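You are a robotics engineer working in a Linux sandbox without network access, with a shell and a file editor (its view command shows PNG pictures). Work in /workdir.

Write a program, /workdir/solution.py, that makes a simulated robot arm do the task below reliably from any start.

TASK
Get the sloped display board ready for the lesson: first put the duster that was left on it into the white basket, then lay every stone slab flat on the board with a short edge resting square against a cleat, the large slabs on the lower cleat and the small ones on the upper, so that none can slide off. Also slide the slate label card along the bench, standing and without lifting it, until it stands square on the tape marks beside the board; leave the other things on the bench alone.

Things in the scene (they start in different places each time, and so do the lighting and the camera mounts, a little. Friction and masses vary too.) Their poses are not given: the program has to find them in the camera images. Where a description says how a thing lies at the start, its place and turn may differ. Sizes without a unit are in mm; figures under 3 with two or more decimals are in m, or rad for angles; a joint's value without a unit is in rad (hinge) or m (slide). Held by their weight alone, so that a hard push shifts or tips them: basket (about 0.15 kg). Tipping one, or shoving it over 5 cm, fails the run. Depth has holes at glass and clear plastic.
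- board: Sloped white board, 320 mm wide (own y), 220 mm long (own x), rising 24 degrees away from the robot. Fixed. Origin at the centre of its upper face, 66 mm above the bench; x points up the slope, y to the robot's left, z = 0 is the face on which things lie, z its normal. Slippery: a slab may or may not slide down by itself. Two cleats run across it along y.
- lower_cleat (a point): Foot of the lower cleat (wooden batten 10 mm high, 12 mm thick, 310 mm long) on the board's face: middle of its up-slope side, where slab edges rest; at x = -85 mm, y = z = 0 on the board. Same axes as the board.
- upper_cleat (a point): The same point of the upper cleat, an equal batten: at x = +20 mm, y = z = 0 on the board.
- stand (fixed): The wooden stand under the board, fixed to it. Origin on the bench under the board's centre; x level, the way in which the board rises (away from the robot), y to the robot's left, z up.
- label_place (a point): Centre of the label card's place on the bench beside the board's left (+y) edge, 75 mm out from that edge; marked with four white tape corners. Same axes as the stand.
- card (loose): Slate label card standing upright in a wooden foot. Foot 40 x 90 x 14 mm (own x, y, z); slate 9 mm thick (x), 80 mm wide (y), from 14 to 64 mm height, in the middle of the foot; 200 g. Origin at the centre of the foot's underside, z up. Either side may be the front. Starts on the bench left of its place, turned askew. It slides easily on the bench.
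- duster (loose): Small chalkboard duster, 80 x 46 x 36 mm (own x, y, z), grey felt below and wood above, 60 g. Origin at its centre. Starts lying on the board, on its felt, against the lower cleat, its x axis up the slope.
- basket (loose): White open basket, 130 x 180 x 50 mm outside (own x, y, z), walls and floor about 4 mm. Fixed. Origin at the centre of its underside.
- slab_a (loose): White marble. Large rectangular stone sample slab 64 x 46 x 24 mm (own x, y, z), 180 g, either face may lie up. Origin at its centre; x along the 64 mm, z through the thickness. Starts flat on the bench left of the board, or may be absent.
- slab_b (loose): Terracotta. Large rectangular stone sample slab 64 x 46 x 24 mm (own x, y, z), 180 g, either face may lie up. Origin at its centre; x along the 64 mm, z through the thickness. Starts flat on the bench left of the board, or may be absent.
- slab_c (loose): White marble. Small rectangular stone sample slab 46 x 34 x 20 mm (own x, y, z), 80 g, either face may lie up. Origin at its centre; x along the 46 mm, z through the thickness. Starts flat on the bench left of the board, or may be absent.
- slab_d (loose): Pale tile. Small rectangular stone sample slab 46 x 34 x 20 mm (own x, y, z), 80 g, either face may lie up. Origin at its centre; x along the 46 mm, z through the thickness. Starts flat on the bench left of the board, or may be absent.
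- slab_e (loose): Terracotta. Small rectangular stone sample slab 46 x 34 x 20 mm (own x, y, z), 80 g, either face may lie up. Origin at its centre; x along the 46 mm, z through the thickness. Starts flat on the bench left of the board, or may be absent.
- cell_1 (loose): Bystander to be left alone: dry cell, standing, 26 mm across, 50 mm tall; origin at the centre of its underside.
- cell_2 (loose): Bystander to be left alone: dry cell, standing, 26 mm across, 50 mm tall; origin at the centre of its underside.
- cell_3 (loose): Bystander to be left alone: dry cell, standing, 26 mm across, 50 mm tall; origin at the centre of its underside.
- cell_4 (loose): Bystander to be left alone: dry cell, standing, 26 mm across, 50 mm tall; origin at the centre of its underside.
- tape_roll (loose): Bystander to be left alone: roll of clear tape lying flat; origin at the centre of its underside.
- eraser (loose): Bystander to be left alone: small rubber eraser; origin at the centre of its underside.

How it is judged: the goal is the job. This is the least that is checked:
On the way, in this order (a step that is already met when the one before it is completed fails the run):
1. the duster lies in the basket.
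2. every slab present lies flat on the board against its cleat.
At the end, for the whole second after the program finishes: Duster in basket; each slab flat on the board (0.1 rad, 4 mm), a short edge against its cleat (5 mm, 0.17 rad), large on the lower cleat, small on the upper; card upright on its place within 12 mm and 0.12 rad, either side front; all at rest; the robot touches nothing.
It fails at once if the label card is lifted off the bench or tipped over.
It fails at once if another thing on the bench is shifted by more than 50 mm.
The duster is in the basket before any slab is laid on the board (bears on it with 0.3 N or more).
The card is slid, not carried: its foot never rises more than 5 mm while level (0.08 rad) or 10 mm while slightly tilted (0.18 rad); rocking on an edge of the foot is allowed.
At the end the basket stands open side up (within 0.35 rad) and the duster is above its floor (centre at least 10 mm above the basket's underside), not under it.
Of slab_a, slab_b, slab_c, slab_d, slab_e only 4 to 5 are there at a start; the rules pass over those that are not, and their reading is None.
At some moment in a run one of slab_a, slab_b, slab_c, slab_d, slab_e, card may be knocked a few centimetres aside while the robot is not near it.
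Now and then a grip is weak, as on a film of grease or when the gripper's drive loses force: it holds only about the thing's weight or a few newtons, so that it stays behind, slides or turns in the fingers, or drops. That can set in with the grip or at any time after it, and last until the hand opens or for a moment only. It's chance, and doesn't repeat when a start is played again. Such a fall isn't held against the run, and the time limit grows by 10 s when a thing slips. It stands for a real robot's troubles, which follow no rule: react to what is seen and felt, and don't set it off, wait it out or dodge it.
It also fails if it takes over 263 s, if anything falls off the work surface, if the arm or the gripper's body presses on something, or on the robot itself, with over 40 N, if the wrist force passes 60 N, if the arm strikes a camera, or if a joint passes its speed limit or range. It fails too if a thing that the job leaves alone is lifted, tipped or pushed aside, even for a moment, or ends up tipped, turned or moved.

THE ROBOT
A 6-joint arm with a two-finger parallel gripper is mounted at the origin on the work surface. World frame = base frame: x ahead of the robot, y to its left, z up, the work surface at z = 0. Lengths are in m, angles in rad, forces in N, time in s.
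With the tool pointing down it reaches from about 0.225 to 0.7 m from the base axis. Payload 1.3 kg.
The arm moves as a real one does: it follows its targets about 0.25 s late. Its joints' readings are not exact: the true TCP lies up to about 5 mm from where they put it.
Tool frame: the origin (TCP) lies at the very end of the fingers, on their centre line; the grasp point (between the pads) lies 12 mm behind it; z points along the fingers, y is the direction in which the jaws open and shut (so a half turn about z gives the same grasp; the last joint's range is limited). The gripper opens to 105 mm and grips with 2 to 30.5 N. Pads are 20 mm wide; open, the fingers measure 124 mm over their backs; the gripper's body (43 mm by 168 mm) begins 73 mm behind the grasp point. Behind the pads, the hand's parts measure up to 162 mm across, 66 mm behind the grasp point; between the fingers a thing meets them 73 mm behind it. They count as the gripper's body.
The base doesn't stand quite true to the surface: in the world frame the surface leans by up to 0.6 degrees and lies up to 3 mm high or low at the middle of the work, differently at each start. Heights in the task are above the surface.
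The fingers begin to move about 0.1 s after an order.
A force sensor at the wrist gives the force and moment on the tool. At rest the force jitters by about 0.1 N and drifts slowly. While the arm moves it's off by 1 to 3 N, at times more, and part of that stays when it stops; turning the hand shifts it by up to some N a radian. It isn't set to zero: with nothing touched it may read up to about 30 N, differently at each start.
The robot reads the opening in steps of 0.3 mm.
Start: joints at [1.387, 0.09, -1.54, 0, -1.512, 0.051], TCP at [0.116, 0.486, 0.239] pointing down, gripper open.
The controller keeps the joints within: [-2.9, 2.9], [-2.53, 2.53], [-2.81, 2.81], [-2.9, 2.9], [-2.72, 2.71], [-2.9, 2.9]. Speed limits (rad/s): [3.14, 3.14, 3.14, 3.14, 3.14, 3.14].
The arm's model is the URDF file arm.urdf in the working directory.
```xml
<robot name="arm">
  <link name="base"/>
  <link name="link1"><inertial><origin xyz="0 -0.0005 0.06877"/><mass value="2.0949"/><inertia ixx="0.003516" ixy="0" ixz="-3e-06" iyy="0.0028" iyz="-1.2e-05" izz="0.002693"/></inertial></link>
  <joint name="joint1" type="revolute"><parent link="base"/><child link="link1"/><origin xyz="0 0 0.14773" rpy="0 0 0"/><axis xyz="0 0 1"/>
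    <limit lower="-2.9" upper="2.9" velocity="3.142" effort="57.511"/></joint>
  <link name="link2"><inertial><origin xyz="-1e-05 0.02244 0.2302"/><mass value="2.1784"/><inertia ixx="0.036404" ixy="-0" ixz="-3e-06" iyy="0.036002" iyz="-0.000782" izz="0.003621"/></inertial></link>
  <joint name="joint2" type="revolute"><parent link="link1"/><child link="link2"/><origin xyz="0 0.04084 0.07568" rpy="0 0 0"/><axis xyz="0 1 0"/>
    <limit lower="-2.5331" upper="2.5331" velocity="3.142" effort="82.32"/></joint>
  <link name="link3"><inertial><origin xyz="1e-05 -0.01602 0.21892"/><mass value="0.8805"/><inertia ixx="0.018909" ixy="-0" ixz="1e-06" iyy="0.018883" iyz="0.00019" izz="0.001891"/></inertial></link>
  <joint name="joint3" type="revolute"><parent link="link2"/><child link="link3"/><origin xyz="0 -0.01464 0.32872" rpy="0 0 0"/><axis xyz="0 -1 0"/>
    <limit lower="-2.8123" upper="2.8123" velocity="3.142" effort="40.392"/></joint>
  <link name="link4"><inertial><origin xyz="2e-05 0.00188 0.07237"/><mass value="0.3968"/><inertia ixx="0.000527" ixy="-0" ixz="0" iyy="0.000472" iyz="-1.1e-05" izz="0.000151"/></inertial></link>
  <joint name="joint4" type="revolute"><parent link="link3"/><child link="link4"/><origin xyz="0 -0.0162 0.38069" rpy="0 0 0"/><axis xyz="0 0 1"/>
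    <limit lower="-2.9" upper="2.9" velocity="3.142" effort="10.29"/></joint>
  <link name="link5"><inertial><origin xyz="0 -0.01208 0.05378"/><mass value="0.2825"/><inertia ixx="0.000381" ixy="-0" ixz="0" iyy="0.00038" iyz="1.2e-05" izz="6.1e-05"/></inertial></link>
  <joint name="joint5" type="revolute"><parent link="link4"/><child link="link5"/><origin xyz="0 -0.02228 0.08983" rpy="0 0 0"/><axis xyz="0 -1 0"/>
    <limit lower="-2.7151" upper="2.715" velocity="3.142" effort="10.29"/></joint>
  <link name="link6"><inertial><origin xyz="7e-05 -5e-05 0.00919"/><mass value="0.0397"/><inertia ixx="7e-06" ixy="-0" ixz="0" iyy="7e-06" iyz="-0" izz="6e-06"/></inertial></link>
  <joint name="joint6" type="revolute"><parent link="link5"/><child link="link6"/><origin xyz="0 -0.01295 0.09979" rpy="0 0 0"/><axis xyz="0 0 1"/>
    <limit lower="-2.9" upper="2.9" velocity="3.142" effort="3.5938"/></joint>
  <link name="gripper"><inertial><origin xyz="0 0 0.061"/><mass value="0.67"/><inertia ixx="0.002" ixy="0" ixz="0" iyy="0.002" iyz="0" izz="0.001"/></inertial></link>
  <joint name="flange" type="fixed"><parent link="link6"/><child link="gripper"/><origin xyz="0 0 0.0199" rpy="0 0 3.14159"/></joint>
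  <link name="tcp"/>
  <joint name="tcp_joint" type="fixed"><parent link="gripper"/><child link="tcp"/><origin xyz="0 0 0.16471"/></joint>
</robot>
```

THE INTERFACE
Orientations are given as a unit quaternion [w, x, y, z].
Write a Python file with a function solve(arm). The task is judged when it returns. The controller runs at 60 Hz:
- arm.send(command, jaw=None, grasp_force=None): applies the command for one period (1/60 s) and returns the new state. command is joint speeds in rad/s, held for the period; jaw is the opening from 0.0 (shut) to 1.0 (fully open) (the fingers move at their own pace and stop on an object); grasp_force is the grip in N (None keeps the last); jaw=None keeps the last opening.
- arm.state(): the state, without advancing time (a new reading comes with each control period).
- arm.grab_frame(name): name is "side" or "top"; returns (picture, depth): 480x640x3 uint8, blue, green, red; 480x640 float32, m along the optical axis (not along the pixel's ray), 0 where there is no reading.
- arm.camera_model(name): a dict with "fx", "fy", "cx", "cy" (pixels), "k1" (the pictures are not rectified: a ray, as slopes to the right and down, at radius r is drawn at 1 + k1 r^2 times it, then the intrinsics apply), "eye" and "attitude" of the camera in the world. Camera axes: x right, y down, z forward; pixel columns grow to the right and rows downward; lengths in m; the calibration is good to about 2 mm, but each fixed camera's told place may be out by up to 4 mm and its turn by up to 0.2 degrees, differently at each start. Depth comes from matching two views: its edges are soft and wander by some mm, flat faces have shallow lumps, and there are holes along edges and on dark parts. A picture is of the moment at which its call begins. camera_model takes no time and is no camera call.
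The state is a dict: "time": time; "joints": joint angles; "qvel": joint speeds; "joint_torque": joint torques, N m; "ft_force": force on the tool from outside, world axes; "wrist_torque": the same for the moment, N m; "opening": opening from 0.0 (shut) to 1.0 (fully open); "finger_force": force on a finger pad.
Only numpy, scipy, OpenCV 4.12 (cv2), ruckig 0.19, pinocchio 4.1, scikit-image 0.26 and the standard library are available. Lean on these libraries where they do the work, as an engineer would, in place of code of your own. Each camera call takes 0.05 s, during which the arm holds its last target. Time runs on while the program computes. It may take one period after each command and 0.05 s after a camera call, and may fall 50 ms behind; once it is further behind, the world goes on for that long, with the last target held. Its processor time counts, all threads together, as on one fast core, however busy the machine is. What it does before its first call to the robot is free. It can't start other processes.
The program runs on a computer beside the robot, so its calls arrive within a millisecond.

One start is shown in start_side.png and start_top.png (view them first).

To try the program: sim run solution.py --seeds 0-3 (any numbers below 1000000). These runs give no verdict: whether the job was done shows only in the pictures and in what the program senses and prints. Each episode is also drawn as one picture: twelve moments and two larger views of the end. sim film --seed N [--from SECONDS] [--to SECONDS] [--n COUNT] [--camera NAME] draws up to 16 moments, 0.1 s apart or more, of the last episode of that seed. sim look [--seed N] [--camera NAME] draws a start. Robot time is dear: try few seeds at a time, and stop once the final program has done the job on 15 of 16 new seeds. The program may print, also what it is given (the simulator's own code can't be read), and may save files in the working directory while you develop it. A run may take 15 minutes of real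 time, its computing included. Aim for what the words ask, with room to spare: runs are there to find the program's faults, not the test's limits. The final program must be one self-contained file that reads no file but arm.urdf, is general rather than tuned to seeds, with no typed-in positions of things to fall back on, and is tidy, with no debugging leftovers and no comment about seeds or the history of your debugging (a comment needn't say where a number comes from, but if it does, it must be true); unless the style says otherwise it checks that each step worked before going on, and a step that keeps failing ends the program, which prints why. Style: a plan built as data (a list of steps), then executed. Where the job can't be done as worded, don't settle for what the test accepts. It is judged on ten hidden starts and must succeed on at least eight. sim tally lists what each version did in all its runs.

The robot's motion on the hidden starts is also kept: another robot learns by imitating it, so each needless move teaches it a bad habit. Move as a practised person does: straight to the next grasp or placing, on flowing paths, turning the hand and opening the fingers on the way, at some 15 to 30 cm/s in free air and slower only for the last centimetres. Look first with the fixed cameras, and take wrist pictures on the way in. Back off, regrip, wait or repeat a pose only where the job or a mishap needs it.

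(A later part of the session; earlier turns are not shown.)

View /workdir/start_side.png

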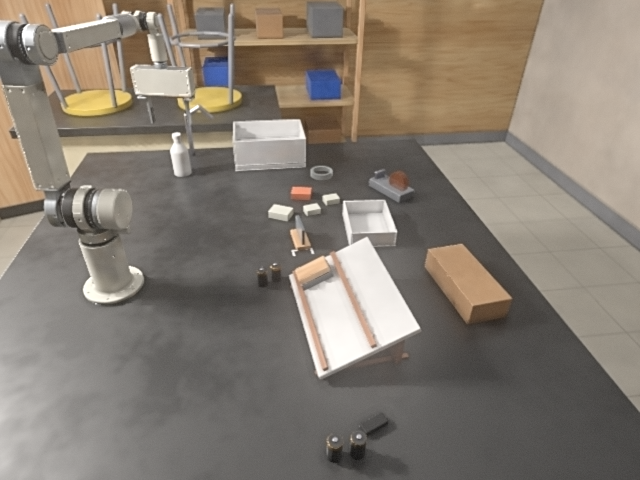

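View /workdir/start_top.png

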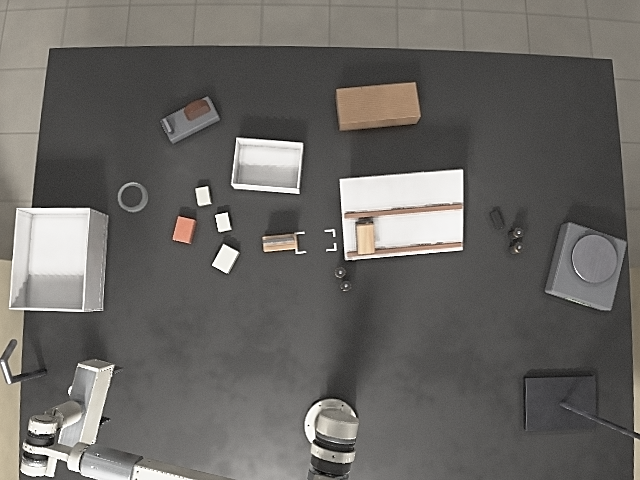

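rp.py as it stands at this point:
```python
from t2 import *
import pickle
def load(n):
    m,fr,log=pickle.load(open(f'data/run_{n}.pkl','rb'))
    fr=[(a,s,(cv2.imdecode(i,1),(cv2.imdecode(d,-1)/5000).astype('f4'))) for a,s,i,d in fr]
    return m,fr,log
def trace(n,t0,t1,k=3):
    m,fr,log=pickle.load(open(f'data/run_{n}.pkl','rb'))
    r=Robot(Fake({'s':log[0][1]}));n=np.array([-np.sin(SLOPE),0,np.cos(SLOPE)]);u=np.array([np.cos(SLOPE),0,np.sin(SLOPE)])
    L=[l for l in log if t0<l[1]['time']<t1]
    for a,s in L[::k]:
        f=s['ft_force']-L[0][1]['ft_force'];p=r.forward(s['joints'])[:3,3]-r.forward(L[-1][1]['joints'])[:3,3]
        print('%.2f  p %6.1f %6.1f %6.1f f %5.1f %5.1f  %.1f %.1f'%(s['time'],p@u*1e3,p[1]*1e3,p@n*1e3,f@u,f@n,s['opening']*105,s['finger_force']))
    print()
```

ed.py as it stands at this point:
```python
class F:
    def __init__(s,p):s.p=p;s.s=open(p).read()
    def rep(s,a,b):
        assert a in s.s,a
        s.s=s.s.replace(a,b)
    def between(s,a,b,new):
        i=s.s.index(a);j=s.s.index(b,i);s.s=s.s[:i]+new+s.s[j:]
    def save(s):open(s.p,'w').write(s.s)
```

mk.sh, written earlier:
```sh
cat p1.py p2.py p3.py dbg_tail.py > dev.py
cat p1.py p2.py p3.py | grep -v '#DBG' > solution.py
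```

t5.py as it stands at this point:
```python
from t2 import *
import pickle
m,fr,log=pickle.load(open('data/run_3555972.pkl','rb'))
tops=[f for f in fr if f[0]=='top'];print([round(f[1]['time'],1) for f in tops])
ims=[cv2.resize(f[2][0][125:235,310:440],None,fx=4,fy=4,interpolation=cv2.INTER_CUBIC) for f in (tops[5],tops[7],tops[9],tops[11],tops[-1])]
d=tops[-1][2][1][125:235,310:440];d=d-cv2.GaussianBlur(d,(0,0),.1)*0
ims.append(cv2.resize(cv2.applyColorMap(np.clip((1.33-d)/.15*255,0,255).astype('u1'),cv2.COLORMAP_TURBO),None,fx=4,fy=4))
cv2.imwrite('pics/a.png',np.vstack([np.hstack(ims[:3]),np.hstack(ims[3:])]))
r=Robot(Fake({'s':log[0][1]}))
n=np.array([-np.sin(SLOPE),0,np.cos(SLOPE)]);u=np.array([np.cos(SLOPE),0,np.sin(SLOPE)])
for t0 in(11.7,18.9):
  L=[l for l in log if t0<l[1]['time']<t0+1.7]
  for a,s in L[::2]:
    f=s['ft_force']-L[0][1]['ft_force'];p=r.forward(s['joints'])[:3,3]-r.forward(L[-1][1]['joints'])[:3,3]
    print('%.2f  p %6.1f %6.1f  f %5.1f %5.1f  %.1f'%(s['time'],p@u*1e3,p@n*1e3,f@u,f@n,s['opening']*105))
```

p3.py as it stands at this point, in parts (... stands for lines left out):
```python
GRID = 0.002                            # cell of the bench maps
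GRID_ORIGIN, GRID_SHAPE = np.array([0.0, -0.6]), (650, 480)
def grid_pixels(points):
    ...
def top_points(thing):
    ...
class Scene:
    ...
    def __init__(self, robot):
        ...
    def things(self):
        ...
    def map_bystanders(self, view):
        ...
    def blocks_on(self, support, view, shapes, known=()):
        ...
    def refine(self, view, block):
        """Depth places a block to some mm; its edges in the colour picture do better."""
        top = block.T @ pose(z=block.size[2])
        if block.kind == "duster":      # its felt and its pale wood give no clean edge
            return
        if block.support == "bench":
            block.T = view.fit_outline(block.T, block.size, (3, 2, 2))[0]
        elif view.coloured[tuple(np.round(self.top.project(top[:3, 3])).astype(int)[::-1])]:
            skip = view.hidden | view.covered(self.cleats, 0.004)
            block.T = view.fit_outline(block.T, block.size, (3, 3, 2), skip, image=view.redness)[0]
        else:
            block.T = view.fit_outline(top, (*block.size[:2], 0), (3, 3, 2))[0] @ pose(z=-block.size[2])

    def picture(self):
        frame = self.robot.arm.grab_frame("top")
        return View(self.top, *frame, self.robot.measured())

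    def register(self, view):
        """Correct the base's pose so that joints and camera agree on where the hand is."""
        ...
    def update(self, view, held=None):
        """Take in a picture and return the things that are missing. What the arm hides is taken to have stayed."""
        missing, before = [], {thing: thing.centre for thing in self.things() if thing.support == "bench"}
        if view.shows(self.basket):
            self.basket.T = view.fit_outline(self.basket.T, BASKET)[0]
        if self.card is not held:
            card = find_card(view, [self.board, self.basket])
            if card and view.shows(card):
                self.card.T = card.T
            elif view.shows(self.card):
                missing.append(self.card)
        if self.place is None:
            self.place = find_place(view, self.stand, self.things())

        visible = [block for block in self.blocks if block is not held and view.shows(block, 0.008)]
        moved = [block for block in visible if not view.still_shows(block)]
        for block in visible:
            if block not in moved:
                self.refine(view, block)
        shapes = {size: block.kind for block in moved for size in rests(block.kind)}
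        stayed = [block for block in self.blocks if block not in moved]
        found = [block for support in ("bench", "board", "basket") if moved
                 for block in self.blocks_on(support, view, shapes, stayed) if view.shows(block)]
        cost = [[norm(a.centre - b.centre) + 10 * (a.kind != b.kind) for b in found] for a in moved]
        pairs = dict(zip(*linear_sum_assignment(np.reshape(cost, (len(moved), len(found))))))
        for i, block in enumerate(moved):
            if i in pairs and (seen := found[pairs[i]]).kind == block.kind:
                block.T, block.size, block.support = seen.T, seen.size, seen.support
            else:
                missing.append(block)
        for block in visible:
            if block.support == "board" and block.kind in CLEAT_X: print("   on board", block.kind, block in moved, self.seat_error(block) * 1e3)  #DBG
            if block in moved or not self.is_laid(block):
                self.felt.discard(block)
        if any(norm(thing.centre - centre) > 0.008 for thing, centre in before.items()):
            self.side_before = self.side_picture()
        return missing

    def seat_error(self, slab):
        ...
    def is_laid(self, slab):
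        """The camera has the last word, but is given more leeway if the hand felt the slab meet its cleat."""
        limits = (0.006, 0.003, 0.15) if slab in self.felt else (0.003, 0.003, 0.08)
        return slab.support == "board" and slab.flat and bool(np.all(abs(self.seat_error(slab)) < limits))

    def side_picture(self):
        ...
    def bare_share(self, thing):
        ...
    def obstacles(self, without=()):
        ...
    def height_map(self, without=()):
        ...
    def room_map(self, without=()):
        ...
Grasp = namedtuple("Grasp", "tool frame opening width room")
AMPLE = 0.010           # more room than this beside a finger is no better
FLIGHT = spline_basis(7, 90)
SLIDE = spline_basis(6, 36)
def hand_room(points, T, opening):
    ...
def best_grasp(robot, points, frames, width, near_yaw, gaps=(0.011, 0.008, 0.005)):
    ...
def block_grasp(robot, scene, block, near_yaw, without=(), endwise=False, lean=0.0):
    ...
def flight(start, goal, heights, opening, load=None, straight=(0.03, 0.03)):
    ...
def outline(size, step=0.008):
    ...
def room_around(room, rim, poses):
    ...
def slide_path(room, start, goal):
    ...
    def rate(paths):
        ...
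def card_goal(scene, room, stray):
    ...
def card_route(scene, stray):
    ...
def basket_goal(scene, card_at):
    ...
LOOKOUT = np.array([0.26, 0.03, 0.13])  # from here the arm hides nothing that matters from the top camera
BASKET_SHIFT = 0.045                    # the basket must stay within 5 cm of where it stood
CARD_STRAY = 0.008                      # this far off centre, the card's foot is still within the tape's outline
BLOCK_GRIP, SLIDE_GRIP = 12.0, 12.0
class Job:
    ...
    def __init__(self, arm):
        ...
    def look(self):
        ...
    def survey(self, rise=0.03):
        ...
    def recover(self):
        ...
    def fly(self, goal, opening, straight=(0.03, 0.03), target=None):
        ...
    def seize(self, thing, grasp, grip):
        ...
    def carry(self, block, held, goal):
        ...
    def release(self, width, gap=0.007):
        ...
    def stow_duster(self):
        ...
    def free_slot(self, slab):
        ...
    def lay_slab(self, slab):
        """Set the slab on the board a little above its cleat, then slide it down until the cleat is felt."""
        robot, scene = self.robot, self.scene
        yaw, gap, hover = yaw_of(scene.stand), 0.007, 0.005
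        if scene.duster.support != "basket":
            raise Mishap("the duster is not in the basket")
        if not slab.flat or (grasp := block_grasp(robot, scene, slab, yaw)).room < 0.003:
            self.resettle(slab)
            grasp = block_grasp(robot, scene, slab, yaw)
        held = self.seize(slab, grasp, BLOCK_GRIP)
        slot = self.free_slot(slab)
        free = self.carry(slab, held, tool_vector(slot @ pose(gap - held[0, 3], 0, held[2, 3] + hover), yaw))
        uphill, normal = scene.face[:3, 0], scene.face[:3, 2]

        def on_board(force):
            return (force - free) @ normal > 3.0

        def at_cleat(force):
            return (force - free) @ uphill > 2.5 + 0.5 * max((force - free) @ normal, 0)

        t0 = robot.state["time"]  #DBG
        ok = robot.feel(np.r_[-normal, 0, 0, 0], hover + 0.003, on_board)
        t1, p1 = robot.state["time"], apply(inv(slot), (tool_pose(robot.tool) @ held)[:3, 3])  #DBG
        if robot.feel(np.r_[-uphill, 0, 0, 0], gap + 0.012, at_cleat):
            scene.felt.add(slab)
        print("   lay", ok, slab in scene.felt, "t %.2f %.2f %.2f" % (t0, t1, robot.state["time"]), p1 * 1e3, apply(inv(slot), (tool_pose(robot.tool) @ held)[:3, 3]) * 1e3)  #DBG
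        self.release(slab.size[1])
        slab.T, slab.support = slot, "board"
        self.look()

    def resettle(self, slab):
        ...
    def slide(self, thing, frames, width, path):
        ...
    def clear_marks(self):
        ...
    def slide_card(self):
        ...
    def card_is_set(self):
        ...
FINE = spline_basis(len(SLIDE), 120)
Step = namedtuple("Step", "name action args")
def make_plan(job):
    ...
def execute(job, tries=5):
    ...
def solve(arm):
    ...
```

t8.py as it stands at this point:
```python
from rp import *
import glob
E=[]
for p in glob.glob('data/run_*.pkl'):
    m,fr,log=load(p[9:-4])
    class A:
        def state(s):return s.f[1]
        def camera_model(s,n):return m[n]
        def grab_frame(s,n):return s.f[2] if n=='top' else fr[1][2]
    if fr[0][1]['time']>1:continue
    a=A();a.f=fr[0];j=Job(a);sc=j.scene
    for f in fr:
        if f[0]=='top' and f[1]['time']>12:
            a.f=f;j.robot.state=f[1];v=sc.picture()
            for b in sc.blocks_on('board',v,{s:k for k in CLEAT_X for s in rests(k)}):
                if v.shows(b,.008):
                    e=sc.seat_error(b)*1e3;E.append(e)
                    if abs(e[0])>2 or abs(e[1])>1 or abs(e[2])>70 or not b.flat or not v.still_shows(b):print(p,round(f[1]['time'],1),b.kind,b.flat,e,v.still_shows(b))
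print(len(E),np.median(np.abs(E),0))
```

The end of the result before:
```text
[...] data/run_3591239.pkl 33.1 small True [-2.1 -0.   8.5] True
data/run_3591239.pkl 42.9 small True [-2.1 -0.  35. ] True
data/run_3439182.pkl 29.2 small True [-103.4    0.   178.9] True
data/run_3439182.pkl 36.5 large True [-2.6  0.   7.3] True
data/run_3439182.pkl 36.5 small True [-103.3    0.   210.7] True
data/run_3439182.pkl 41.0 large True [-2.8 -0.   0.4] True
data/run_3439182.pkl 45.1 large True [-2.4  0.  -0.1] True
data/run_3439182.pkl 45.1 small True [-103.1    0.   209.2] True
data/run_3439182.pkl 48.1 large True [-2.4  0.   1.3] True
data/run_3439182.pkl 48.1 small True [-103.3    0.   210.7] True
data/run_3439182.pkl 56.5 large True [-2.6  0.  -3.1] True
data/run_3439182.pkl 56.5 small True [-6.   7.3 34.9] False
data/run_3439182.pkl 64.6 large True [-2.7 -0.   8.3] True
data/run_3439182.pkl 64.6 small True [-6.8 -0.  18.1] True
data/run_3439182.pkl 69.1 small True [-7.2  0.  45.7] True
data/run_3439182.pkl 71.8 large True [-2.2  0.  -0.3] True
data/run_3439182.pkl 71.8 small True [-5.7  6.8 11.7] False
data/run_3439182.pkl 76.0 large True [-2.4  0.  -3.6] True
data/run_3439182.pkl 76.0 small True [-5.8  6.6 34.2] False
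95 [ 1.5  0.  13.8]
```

```bash
cd /workdir; python3 - <<'E'
from rp import *
m,fr,log=load(3439182);f=[f for f in fr if f[0]=='top'][-1];g=[f for f in fr if f[0]=='side'][-1]
cv2.imwrite('pics/a.png',np.hstack([cv2.resize(f[2][0][130:260,340:510],None,fx=4,fy=4,interpolation=cv2.INTER_CUBIC),cv2.resize(g[2][0][280:410,330:500],None,fx=4,fy=4,interpolation=cv2.INTER_CUBIC)]))
from ed import F
f=F('p3.py')
f.between("        top = block.T @ pose(z=block.size[2])\n        if block.kind","    def picture",'''        if block.kind == "duster":      # its felt and its pale wood give no clean edge
            return
        if block.support == "bench":
            block.T = view.fit_outline(block.T, block.size, (3, 2, 2))[0]
            return
        top, skip, image = block.T @ pose(z=block.size[2]), view.hidden, view.red
        if view.coloured[tuple(np.round(self.top.project(top[:3, 3])).astype(int)[::-1])]:
            skip, image = skip | view.covered(self.cleats, 0.004), view.redness
        block.T = view.fit_outline(top, (*block.size[:2], 0), (3, 3, 2), skip, image=image)[0] @ pose(z=-block.size[2])

''')
f.save()
E
sh mk.sh; export OMP_NUM_THREADS=1 OPENBLAS_NUM_THREADS=1; 
python3 - <<'E'
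s=open('/workdir/t8.py').read()
s=s.replace("                    if abs(e[0])>2","""                    hs=v.heights_over(sc.face);L=inv(sc.face)@b.T;L[2,3]=0;L=sc.face@L
                    H=[np.mean(sample(hs,sc.top.project(apply(L@pose(x*b.size[0]),patch(b.size[0]*.3,b.size[1]-.014,.003,b.size[2])))))-b.size[2] for x in(-.18,.18)]
                    HH.append(np.array(H)*1e3)
                    if H[0]>.003:print('high',HH[-1])
                    if abs(e[0])>2""").replace("E=[]","E=[];HH=[]")+"print(np.percentile(HH,[1,10,50,90],axis=0))\n"
open('/workdir/t8.py','w').write(s)
E
python3 t8.py
```

View /workdir/pics/a.png

```text
data/run_3553176.pkl 15.7 small True [  2.   0. -12.] True
data/run_3553176.pkl 21.9 small True [ 2.4 -0.   2.2] True
data/run_3553176.pkl 28.5 large True [ 5.1 -0.  16.5] True
data/run_3553176.pkl 32.0 small True [ 2.5  0.  -3.8] True
data/run_3553176.pkl 34.9 large True [4.5 0.  7.1] True
data/run_3553176.pkl 40.5 large True [ 4.5 -0.   5.4] True
data/run_3553176.pkl 43.9 large True [ 5.3  0.  -1.6] True
data/run_3553176.pkl 43.9 small True [ 2.3 -0.  13.3] True
data/run_3441359.pkl 18.3 small True [2.7 0.  9.5] True
data/run_3441359.pkl 21.4 large True [3.4 0.  4.7] True
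data/run_3441359.pkl 27.7 large True [3.3 0.  9.7] True
data/run_3441359.pkl 34.8 large True [3.2 0.  5.8] True
data/run_3441359.pkl 38.6 small True [ 2.2  0.  23.2] True
data/run_3441359.pkl 41.3 large True [3.9 0.  1.4] True
data/run_3441359.pkl 41.3 small True [ 2.3  0.  26.5] True
data/run_3441359.pkl 45.2 large True [ 3.3  0.  -3.5] True
data/run_3591239.pkl 17.1 small True [  2.6   0.  -36.7] True
data/run_3591239.pkl 21.3 small True [ 4.  -0.  -4.4] True
data/run_3591239.pkl 25.0 small True [ 2.8 -0.   0.4] True
data/run_3591239.pkl 33.1 small True [  2.7   0.  -29.5] True
data/run_3591239.pkl 39.5 small True [  3.   -0.  -37.6] True
data/run_3591239.pkl 42.9 small True [  2.8  -0.  -39. ] True
data/run_3439182.pkl 29.2 small True [-99.    0.  192.4] True
data/run_3439182.pkl 36.5 small True [-98.8   0.  197.1] True
data/run_3439182.pkl 45.1 small True [-98.8   0.  204.8] True
data/run_3439182.pkl 48.1 small True [-98.9   0.  205.3] True
high [6.8 3.8]
data/run_3439182.pkl 56.5 small True [-3.6  7.3 22.8] True
high [5.1 2.6]
data/run_3439182.pkl 64.6 small True [-4.6  0.  30.9] True
high [5.1 1.5]
data/run_3439182.pkl 69.1 small True [-5.   0.  62.6] True
data/run_3439182.pkl 71.8 large True [ 2.1  0.  -1.1] True
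high [7.8 1.7]
data/run_3439182.pkl 71.8 small True [-3.5  6.8 20.4] True
high [6.8 2. ]
data/run_3439182.pkl 76.0 small True [-3.5  6.6 47. ] False
95 [1.6 0.  9.5]
[[-2.5 -3. ]
 [-2.  -2.1]
 [-0.2 -0.3]
 [ 1.3  1.6]]
```

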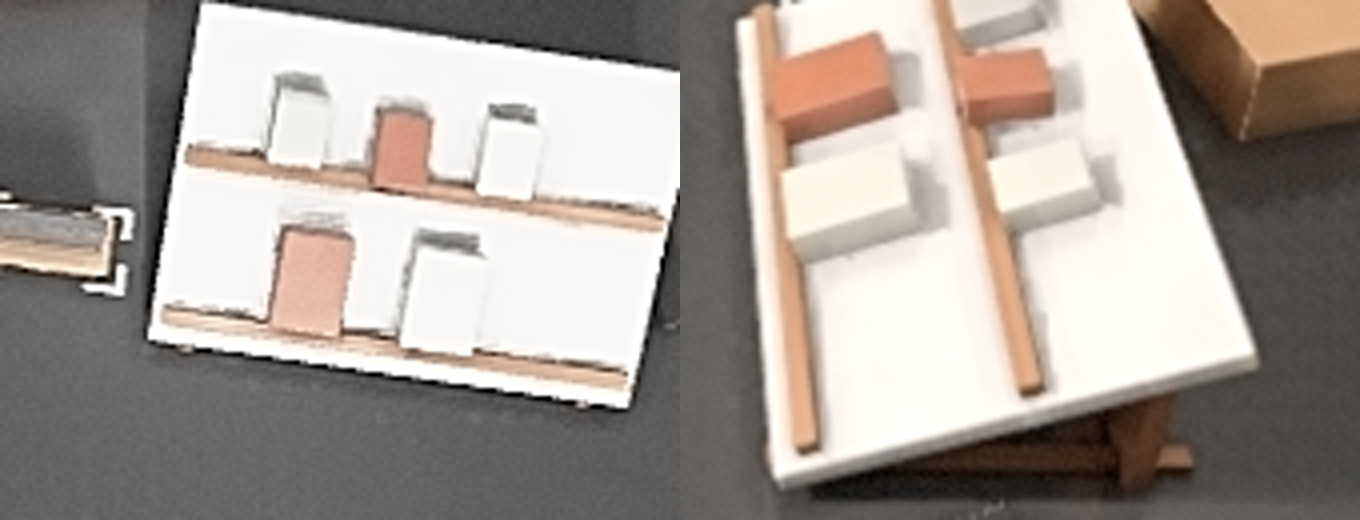

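```bash
cd /workdir; python3 - <<'E'
from ed import F
f=F('p3.py')
f.between("        top, skip, image = block.T","    def picture",'''        length, width, height = block.size
        top = block.T @ pose(z=height)
        if view.coloured[tuple(np.round(self.top.project(top[:3, 3])).astype(int)[::-1])]:
            side, skip, image = height / 2, view.hidden | view.covered(self.cleats, 0.004), view.redness
        else:
            side, skip, image = 0.0, view.hidden, view.red
        T = view.fit_outline(top @ pose(z=-side), (length, width, side), (3, 3, 2), skip, image=image)[0]
        block.T = T @ pose(z=side - height)
        if block.support == "board":    # an end that rides on a cleat shows as extra height
            ends = [apply(block.T @ pose(x * length), patch(0.3 * length, width - 0.014, 0.003, height))
                    for x in (-0.18, 0.18)]
            heights = view.heights_over(self.face)
            extra = max(sample(heights, self.top.project(end)).mean() for end in ends) - height
            block.T = block.T @ pose(z=extra * (extra > 0.004) - (inv(self.face) @ block.T)[2, 3])

''')
f.rep('''            if block in moved or not self.is_laid(block):
                self.felt.discard(block)
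''','''        self.felt -= set(moved)
''')
f.rep("(0.006, 0.003, 0.15) if slab in self.felt else (0.003, 0.003, 0.08)","(0.0045, 0.003, 0.14) if slab in self.felt else (0.0035, 0.003, 0.10)")
f.rep('''        t1, p1 = robot''','''        if apply(inv(slot), robot.tool[:3])[2] - held[2, 3] > 0.0065:      # on the cleat, perhaps: try further up
            robot.follow(timed(np.linspace(robot.tool, robot.tool + np.r_[0.009 * uphill + 0.002 * normal, 0, 0, 0], 9)))
            robot.feel(np.r_[-normal, 0, 0, 0], 0.012, on_board)
            gap += 0.009
        t1, p1 = robot''')
f.save()
E
sh mk.sh; export OMP_NUM_THREADS=1 OPENBLAS_NUM_THREADS=1; python3 t8.py
cat > drop_tail.py <<'E'

# test only: let go of things on purpose
import random
_carry = Job.carry
_n = Counter()
def carry(self, block, held, goal):
    r = self.robot; _n[block] += 1
    rng = random.Random(int(self.scene.top.T[0, 3] * 1e7) + sum(_n.values()))
    if _n[block] == 1 and rng.random() < 0.75:
        tick, total, at = r.tick, norm((goal - r.tool)[:3]), rng.uniform(.05, .92)
        def t(tool=None):
            if norm((goal - r.tool)[:3]) < at * total:
                r.tick = tick; print("   TEST drop at", r.tool[:3] * 1e3)
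                r.jaw = r.opening + .004
                for _ in range(3): tick(tool)
                c = [0]
                def u(tool=None):
                    c[0] += 1
                    if c[0] > 12: r.jaw = 0; r.tick = tick
                    tick(tool)
                r.tick = u
            else: tick(tool)
        r.tick = t
    return _carry(self, block, held, goal)
Job.carry = carry
E
sed -i 's/^cat p1.py p2.py p3.py dbg_tail.py > dev.py/&; cat dev.py drop_tail.py > drop.py/' mk.sh; sh mk.sh; sim run drop.py --seeds 6,9,10,11 | grep -v -E "on board .* False|^         \[|  card "
```

```text
seed 6: ran (67.7 s, 1.17 s of it while the program computed)
  peaks (forces smoothed over 0.04 s; joint_speed as a share of its limit): {'wrist_N': 21.32, 'joint_speed': 0.63}
  printed:
       0.0 s  put the duster into the basket
       seize duster t=4.0 room 10.0 held [-0.1 -0.  16.2] 44.04483152484295 11.99751153588295
       TEST drop at [534.1   6.4 152.6]
       5.4 s  mishap: it slipped out of the fingers
       7.7 s  put the duster into the basket
       seize duster t=10.2 room 5.0 held [-0.1  0.  22.1] 46.07766990291262 11.694081419725393
      12.2 s  lay small slab 4
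       seize small t=14.6 room 10.0 held [0.2 0.  6.5] 33.88063963449457 12.000567018985748
       TEST drop at [499.5 -46.8 126.4]
      16.8 s  mishap: it slipped out of the fingers
       on board small True [-100.6    0.   202.7]
      18.9 s  lay small slab 4
       seize small t=20.9 room 10.0 held [-6.   0.   7.6] 33.88063963449457 11.985382586717606
       lay True True t 22.19 22.61 23.16 [ 7. -0.  1.] [ 0. -0.  1.]
      23.2 s  lay small slab 2
       seize small t=26.5 room 10.0 held [ 0.  -0.   6.3] 33.88063963449457 11.969663053750992
       lay True True t 29.02 29.46 30.07 [7.  0.  0.6] [-1.4  0.   0.6]
      30.1 s  lay large slab 1
       seize large t=33.5 room 10.0 held [0.5 0.  7.3] 46.07766990291262 11.969780623912811
       lay True True t 36.38 36.79 37.44 [7. 0. 1.] [-2.2  0.   1. ]
      37.5 s  lay small slab 3
       seize small t=41.2 room 10.0 held [-0.1 -0.   7.1] 33.88063963449457 12.00037881731987
      41.7 s  mishap: it slipped out of the fingers
      44.4 s  lay small slab 3
       seize small t=47.5 room 10.0 held [-0.1  0.   6.8] 33.88063963449457 12.000526338815689
       TEST drop at [522.3 103.  120.8]
      49.8 s  mishap: it slipped out of the fingers
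      51.7 s  lay small slab 3
       seize small t=54.4 room 10.0 held [-7.7  0.   7. ] 45.738863506567675 11.987640112638474
       seize small t=57.9 room 10.0 held [-0.1  0.   7.9] 33.88063963449457 11.990375965833664
       lay True True t 59.34 59.71 60.36 [7.  0.  2.1] [-2.2  0.   2.1]
      60.4 s  make room on the tape marks
      60.4 s  slide the card onto the marks
       seize card t=62.8 room 10.0 held [-0.4 -0.  22.5] 8.80896630496859 11.987042874097824
      63.9 s  look the work over
    done
    data/run_3757654.pkl
seed 9: ran (87.43 s, 1.87 s of it while the program computed)
  peaks (forces smoothed over 0.04 s; joint_speed as a share of its limit): {'wrist_N': 23.27, 'joint_speed': 0.83}
  printed:
       0.0 s  put the duster into the basket
       seize duster t=3.9 room 10.0 held [ 0.5  0.  16.8] 44.04483152484295 11.989037543535233
       TEST drop at [602.8  64.4 142.9]
       5.6 s  mishap: it slipped out of the fingers
       8.2 s  put the duster into the basket
       seize duster t=10.7 room 10.0 held [-0.6  0.  15.2] 45.738863506567675 11.969976425170898
      12.6 s  lay large slab 1
       seize large t=14.8 room 10.0 held [0.2 0.  7.2] 45.738863506567675 12.000344842672348
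       TEST drop at [508.3 134.3  97.6]
      16.2 s  mishap: it slipped out of the fingers
      18.0 s  lay large slab 1
       seize large t=20.4 room 9.5 held [-15.1   0.   16.8] 64.03440890919475 11.991571336984634
       bare 0.02
       seize large t=24.4 room 10.0 held [-0.9 -0.   7.7] 45.738863506567675 11.987231075763702
       lay True True t 26.44 26.81 27.41 [7.  0.  2.1] [-1.1  0.   2.1]
      27.4 s  lay small slab 5
       seize small t=30.6 room 10.0 held [ 0.1 -0.   7.5] 33.88063963449457 11.997653245925903
       TEST drop at [ 530.6 -179.   122.3]
      33.3 s  mishap: it slipped out of the fingers
       on board small True [-34.5  10.4 -56. ]
      35.5 s  lay small slab 5
       seize small t=37.9 room 10.0 held [ 0.3 -0.   6.5] 33.88063963449457 11.932022273540497
       lay True True t 38.84 39.73 40.52 [16.   0.   6.2] [3.5 0.  6.2]
      40.5 s  lay small slab 4
       seize small t=44.1 room 8.0 held [-5.8  0.   7.1] 33.88063963449457 11.993097513914108
      44.7 s  mishap: it slipped out of the fingers
       TEST drop at [520.9 333.6 121.3]
      47.3 s  lay small slab 4
       seize small t=50.3 room 8.0 held [-0.1  0.   6.9] 33.88063963449457 12.000416815280914
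       lay False True t 53.08 53.59 54.23 [ 7.  0. -3.] [-1.8 -0.  -3. ]
      54.2 s  lay large slab 2
       seize large t=57.5 room 10.0 held [-0.1 -0.   7.4] 45.738863506567675 11.998247802257538
       TEST drop at [508.  113.2 107.1]
      59.3 s  mishap: it slipped out of the fingers
      61.0 s  lay large slab 2
       seize large t=63.5 room 10.0 held [-0.4 -0.   6.9] 45.738863506567675 12.002279162406921
       lay True True t 65.47 65.88 66.34 [7.  0.  1.3] [1.9 0.  1.3]
      66.4 s  lay small slab 3
       seize small t=69.8 room 10.0 held [1.4 0.  6.7] 33.88063963449457 11.942172199487686
       TEST drop at [494.1 333.8  79. ]
      71.3 s  mishap: it slipped out of the fingers
      73.3 s  lay small slab 3
       seize small t=75.9 room 10.0 held [ 0.8 -0.   7.6] 33.88063963449457 11.996755599975586
       lay True True t 77.97 78.36 78.89 [7.  0.  1.7] [0.4 0.  1.7]
      78.9 s  make room on the tape marks
      78.9 s  slide the card onto the marks
       seize card t=81.7 room 10.0 held [-0.6  0.  23.4] 8.80896630496859 11.994231194257736
      83.5 s  look the work over
    done
    data/run_3656855.pkl
seed 10: ran (54.44 s, 1.21 s of it while the program computed)
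  peaks (forces smoothed over 0.04 s; joint_speed as a share of its limit): {'wrist_N': 10.3, 'joint_speed': 0.46}
  printed:
       0.0 s  put the duster into the basket
       seize duster t=4.5 room 10.0 held [ 0.7 -0.  14.6] 44.38363792118788 12.004737083248074
       7.4 s  lay large slab 1
       seize large t=9.5 room 10.0 held [0.4 0.  7.8] 45.738863506567675 11.994761377573013
       lay True True t 11.76 12.09 12.66 [7.  0.  2.8] [-0.3  0.   2.8]
      12.7 s  lay small slab 2
       seize small t=15.9 room 10.0 held [0.2 0.  7.2] 33.88063963449457 11.986930668354034
       TEST drop at [518.7  18.5 119.8]
      18.0 s  mishap: it slipped out of the fingers
      20.1 s  lay small slab 2
       seize small t=22.6 room 10.0 held [-0.6  0.   7.1] 33.88063963449457 11.977747231721878
       lay False True t 24.48 24.99 25.54 [ 7. -0. -3.] [ 0.  0. -3.]
      25.6 s  lay small slab 4
       seize small t=29.3 room 10.0 held [0.7 0.  6. ] 33.88063963449457 11.982250660657883
       lay True True t 32.19 32.54 33.31 [ 7.  -0.   2.4] [-4.7 -0.   2.4]
      33.3 s  lay small slab 3
       seize small t=37.0 room 10.0 held [0.2 0.  7.8] 33.88063963449457 12.000533044338226
       TEST drop at [467.7 366.3  71.8]
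      38.4 s  mishap: it slipped out of the fingers
      40.5 s  lay small slab 3
       seize small t=43.3 room 10.0 held [-0.  0.  7.] 33.88063963449457 11.977980136871338
       lay True True t 45.75 46.05 46.62 [ 7.  -0.   3.5] [-0.3  0.   3.5]
      46.6 s  make room on the tape marks
      46.6 s  slide the card onto the marks
       seize card t=49.1 room 10.0 held [-0.2 -0.  22.5] 8.80896630496859 11.991342008113861
      50.4 s  look the work over
    done
    data/run_3787422.pkl
seed 11: ran (70.37 s, 1.33 s of it while the program computed)
  peaks (forces smoothed over 0.04 s; joint_speed as a share of its limit): {'wrist_N': 14.18, 'joint_speed': 0.83}
  printed:
       0.0 s  put the duster into the basket
       seize duster t=4.3 room 10.0 held [-0.9  0.  14.6] 44.72244431753284 12.005425597290014
       TEST drop at [527.8  48.9 118.3]
       6.2 s  mishap: it slipped out of the fingers
       8.3 s  put the duster into the basket
       seize duster t=10.8 room 10.0 held [-0.8  0.  14.6] 44.38363792118788 12.071954488644678
      12.5 s  lay small slab 4
       seize small t=14.5 room 10.0 held [0.8 0.  7.5] 33.88063963449457 11.975272446870804
       TEST drop at [476.3  81.2  75.5]
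      15.9 s  mishap: it slipped out of the fingers
      17.7 s  lay small slab 4
       seize small t=19.9 room 10.0 held [-0.4  0.   8.1] 33.88063963449457 11.971701085567474
       lay True True t 22.07 22.43 23.02 [7.  0.  2.4] [-1.1 -0.   2.4]
      23.0 s  lay large slab 1
       seize large t=26.8 room 10.0 held [1.2 0.  7.4] 45.738863506567675 11.999146789312363
       TEST drop at [426.5 153.5 108.4]
      28.3 s  mishap: it slipped out of the fingers
      29.9 s  lay large slab 1
       seize large t=32.2 room 10.0 held [14.3 -0.  16.1] 64.03440890919475 11.999334990978241
       seize large t=36.2 room 10.0 held [-0.3  0.   7.2] 45.738863506567675 11.99892908334732
       lay True True t 38.39 38.77 39.41 [ 7.  -0.   1.7] [-1.8 -0.   1.7]
      39.4 s  lay large slab 2
       seize large t=43.3 room 10.0 held [0.2 0.  7.7] 45.738863506567675 11.99886068701744
       lay True True t 46.38 46.74 47.61 [7.  0.  2.1] [-6.9  0.   2.1]
      47.6 s  lay small slab 3
       seize small t=51.3 room 10.0 held [1.  0.  6.4] 33.88063963449457 11.994925886392593
       TEST drop at [522.3  96.3 130. ]
      53.4 s  mishap: it slipped out of the fingers
      55.3 s  lay small slab 3
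       seize small t=57.7 room 10.0 held [-0.9 -0.   7.6] 33.88063963449457 11.993453800678253
       lay True True t 59.46 59.84 60.46 [7.  0.  1.7] [-1.4 -0.   1.7]
      60.5 s  make room on the tape marks
      60.5 s  slide the card onto the marks
       seize card t=63.8 room 10.0 held [-0.2  0.  23.2] 8.80896630496859 11.99731707572937
      66.3 s  look the work over
    done
    data/run_3437747.pkl
seed 6 drawn, picture: /workdir/pics/film_63_6.png
seed 9 drawn, picture: /workdir/pics/film_63_9.png
seed 10 drawn, picture: /workdir/pics/film_63_10.png
seed 11 drawn, picture: /workdir/pics/film_63_11.png
4 run
Traceback (most recent call last):
  File "/workdir/t8.py", line 1, in <module>
    from rp import *
  File "/workdir/rp.py", line 1, in <module>
    from t2 import *
  File "/workdir/t2.py", line 2, in <module>
    from solution import *
  File "/workdir/solution.py", line 799
    self.felt -= set(moved)
    ^^^^
IndentationError: expected an indented block after 'for' statement on line 798
```

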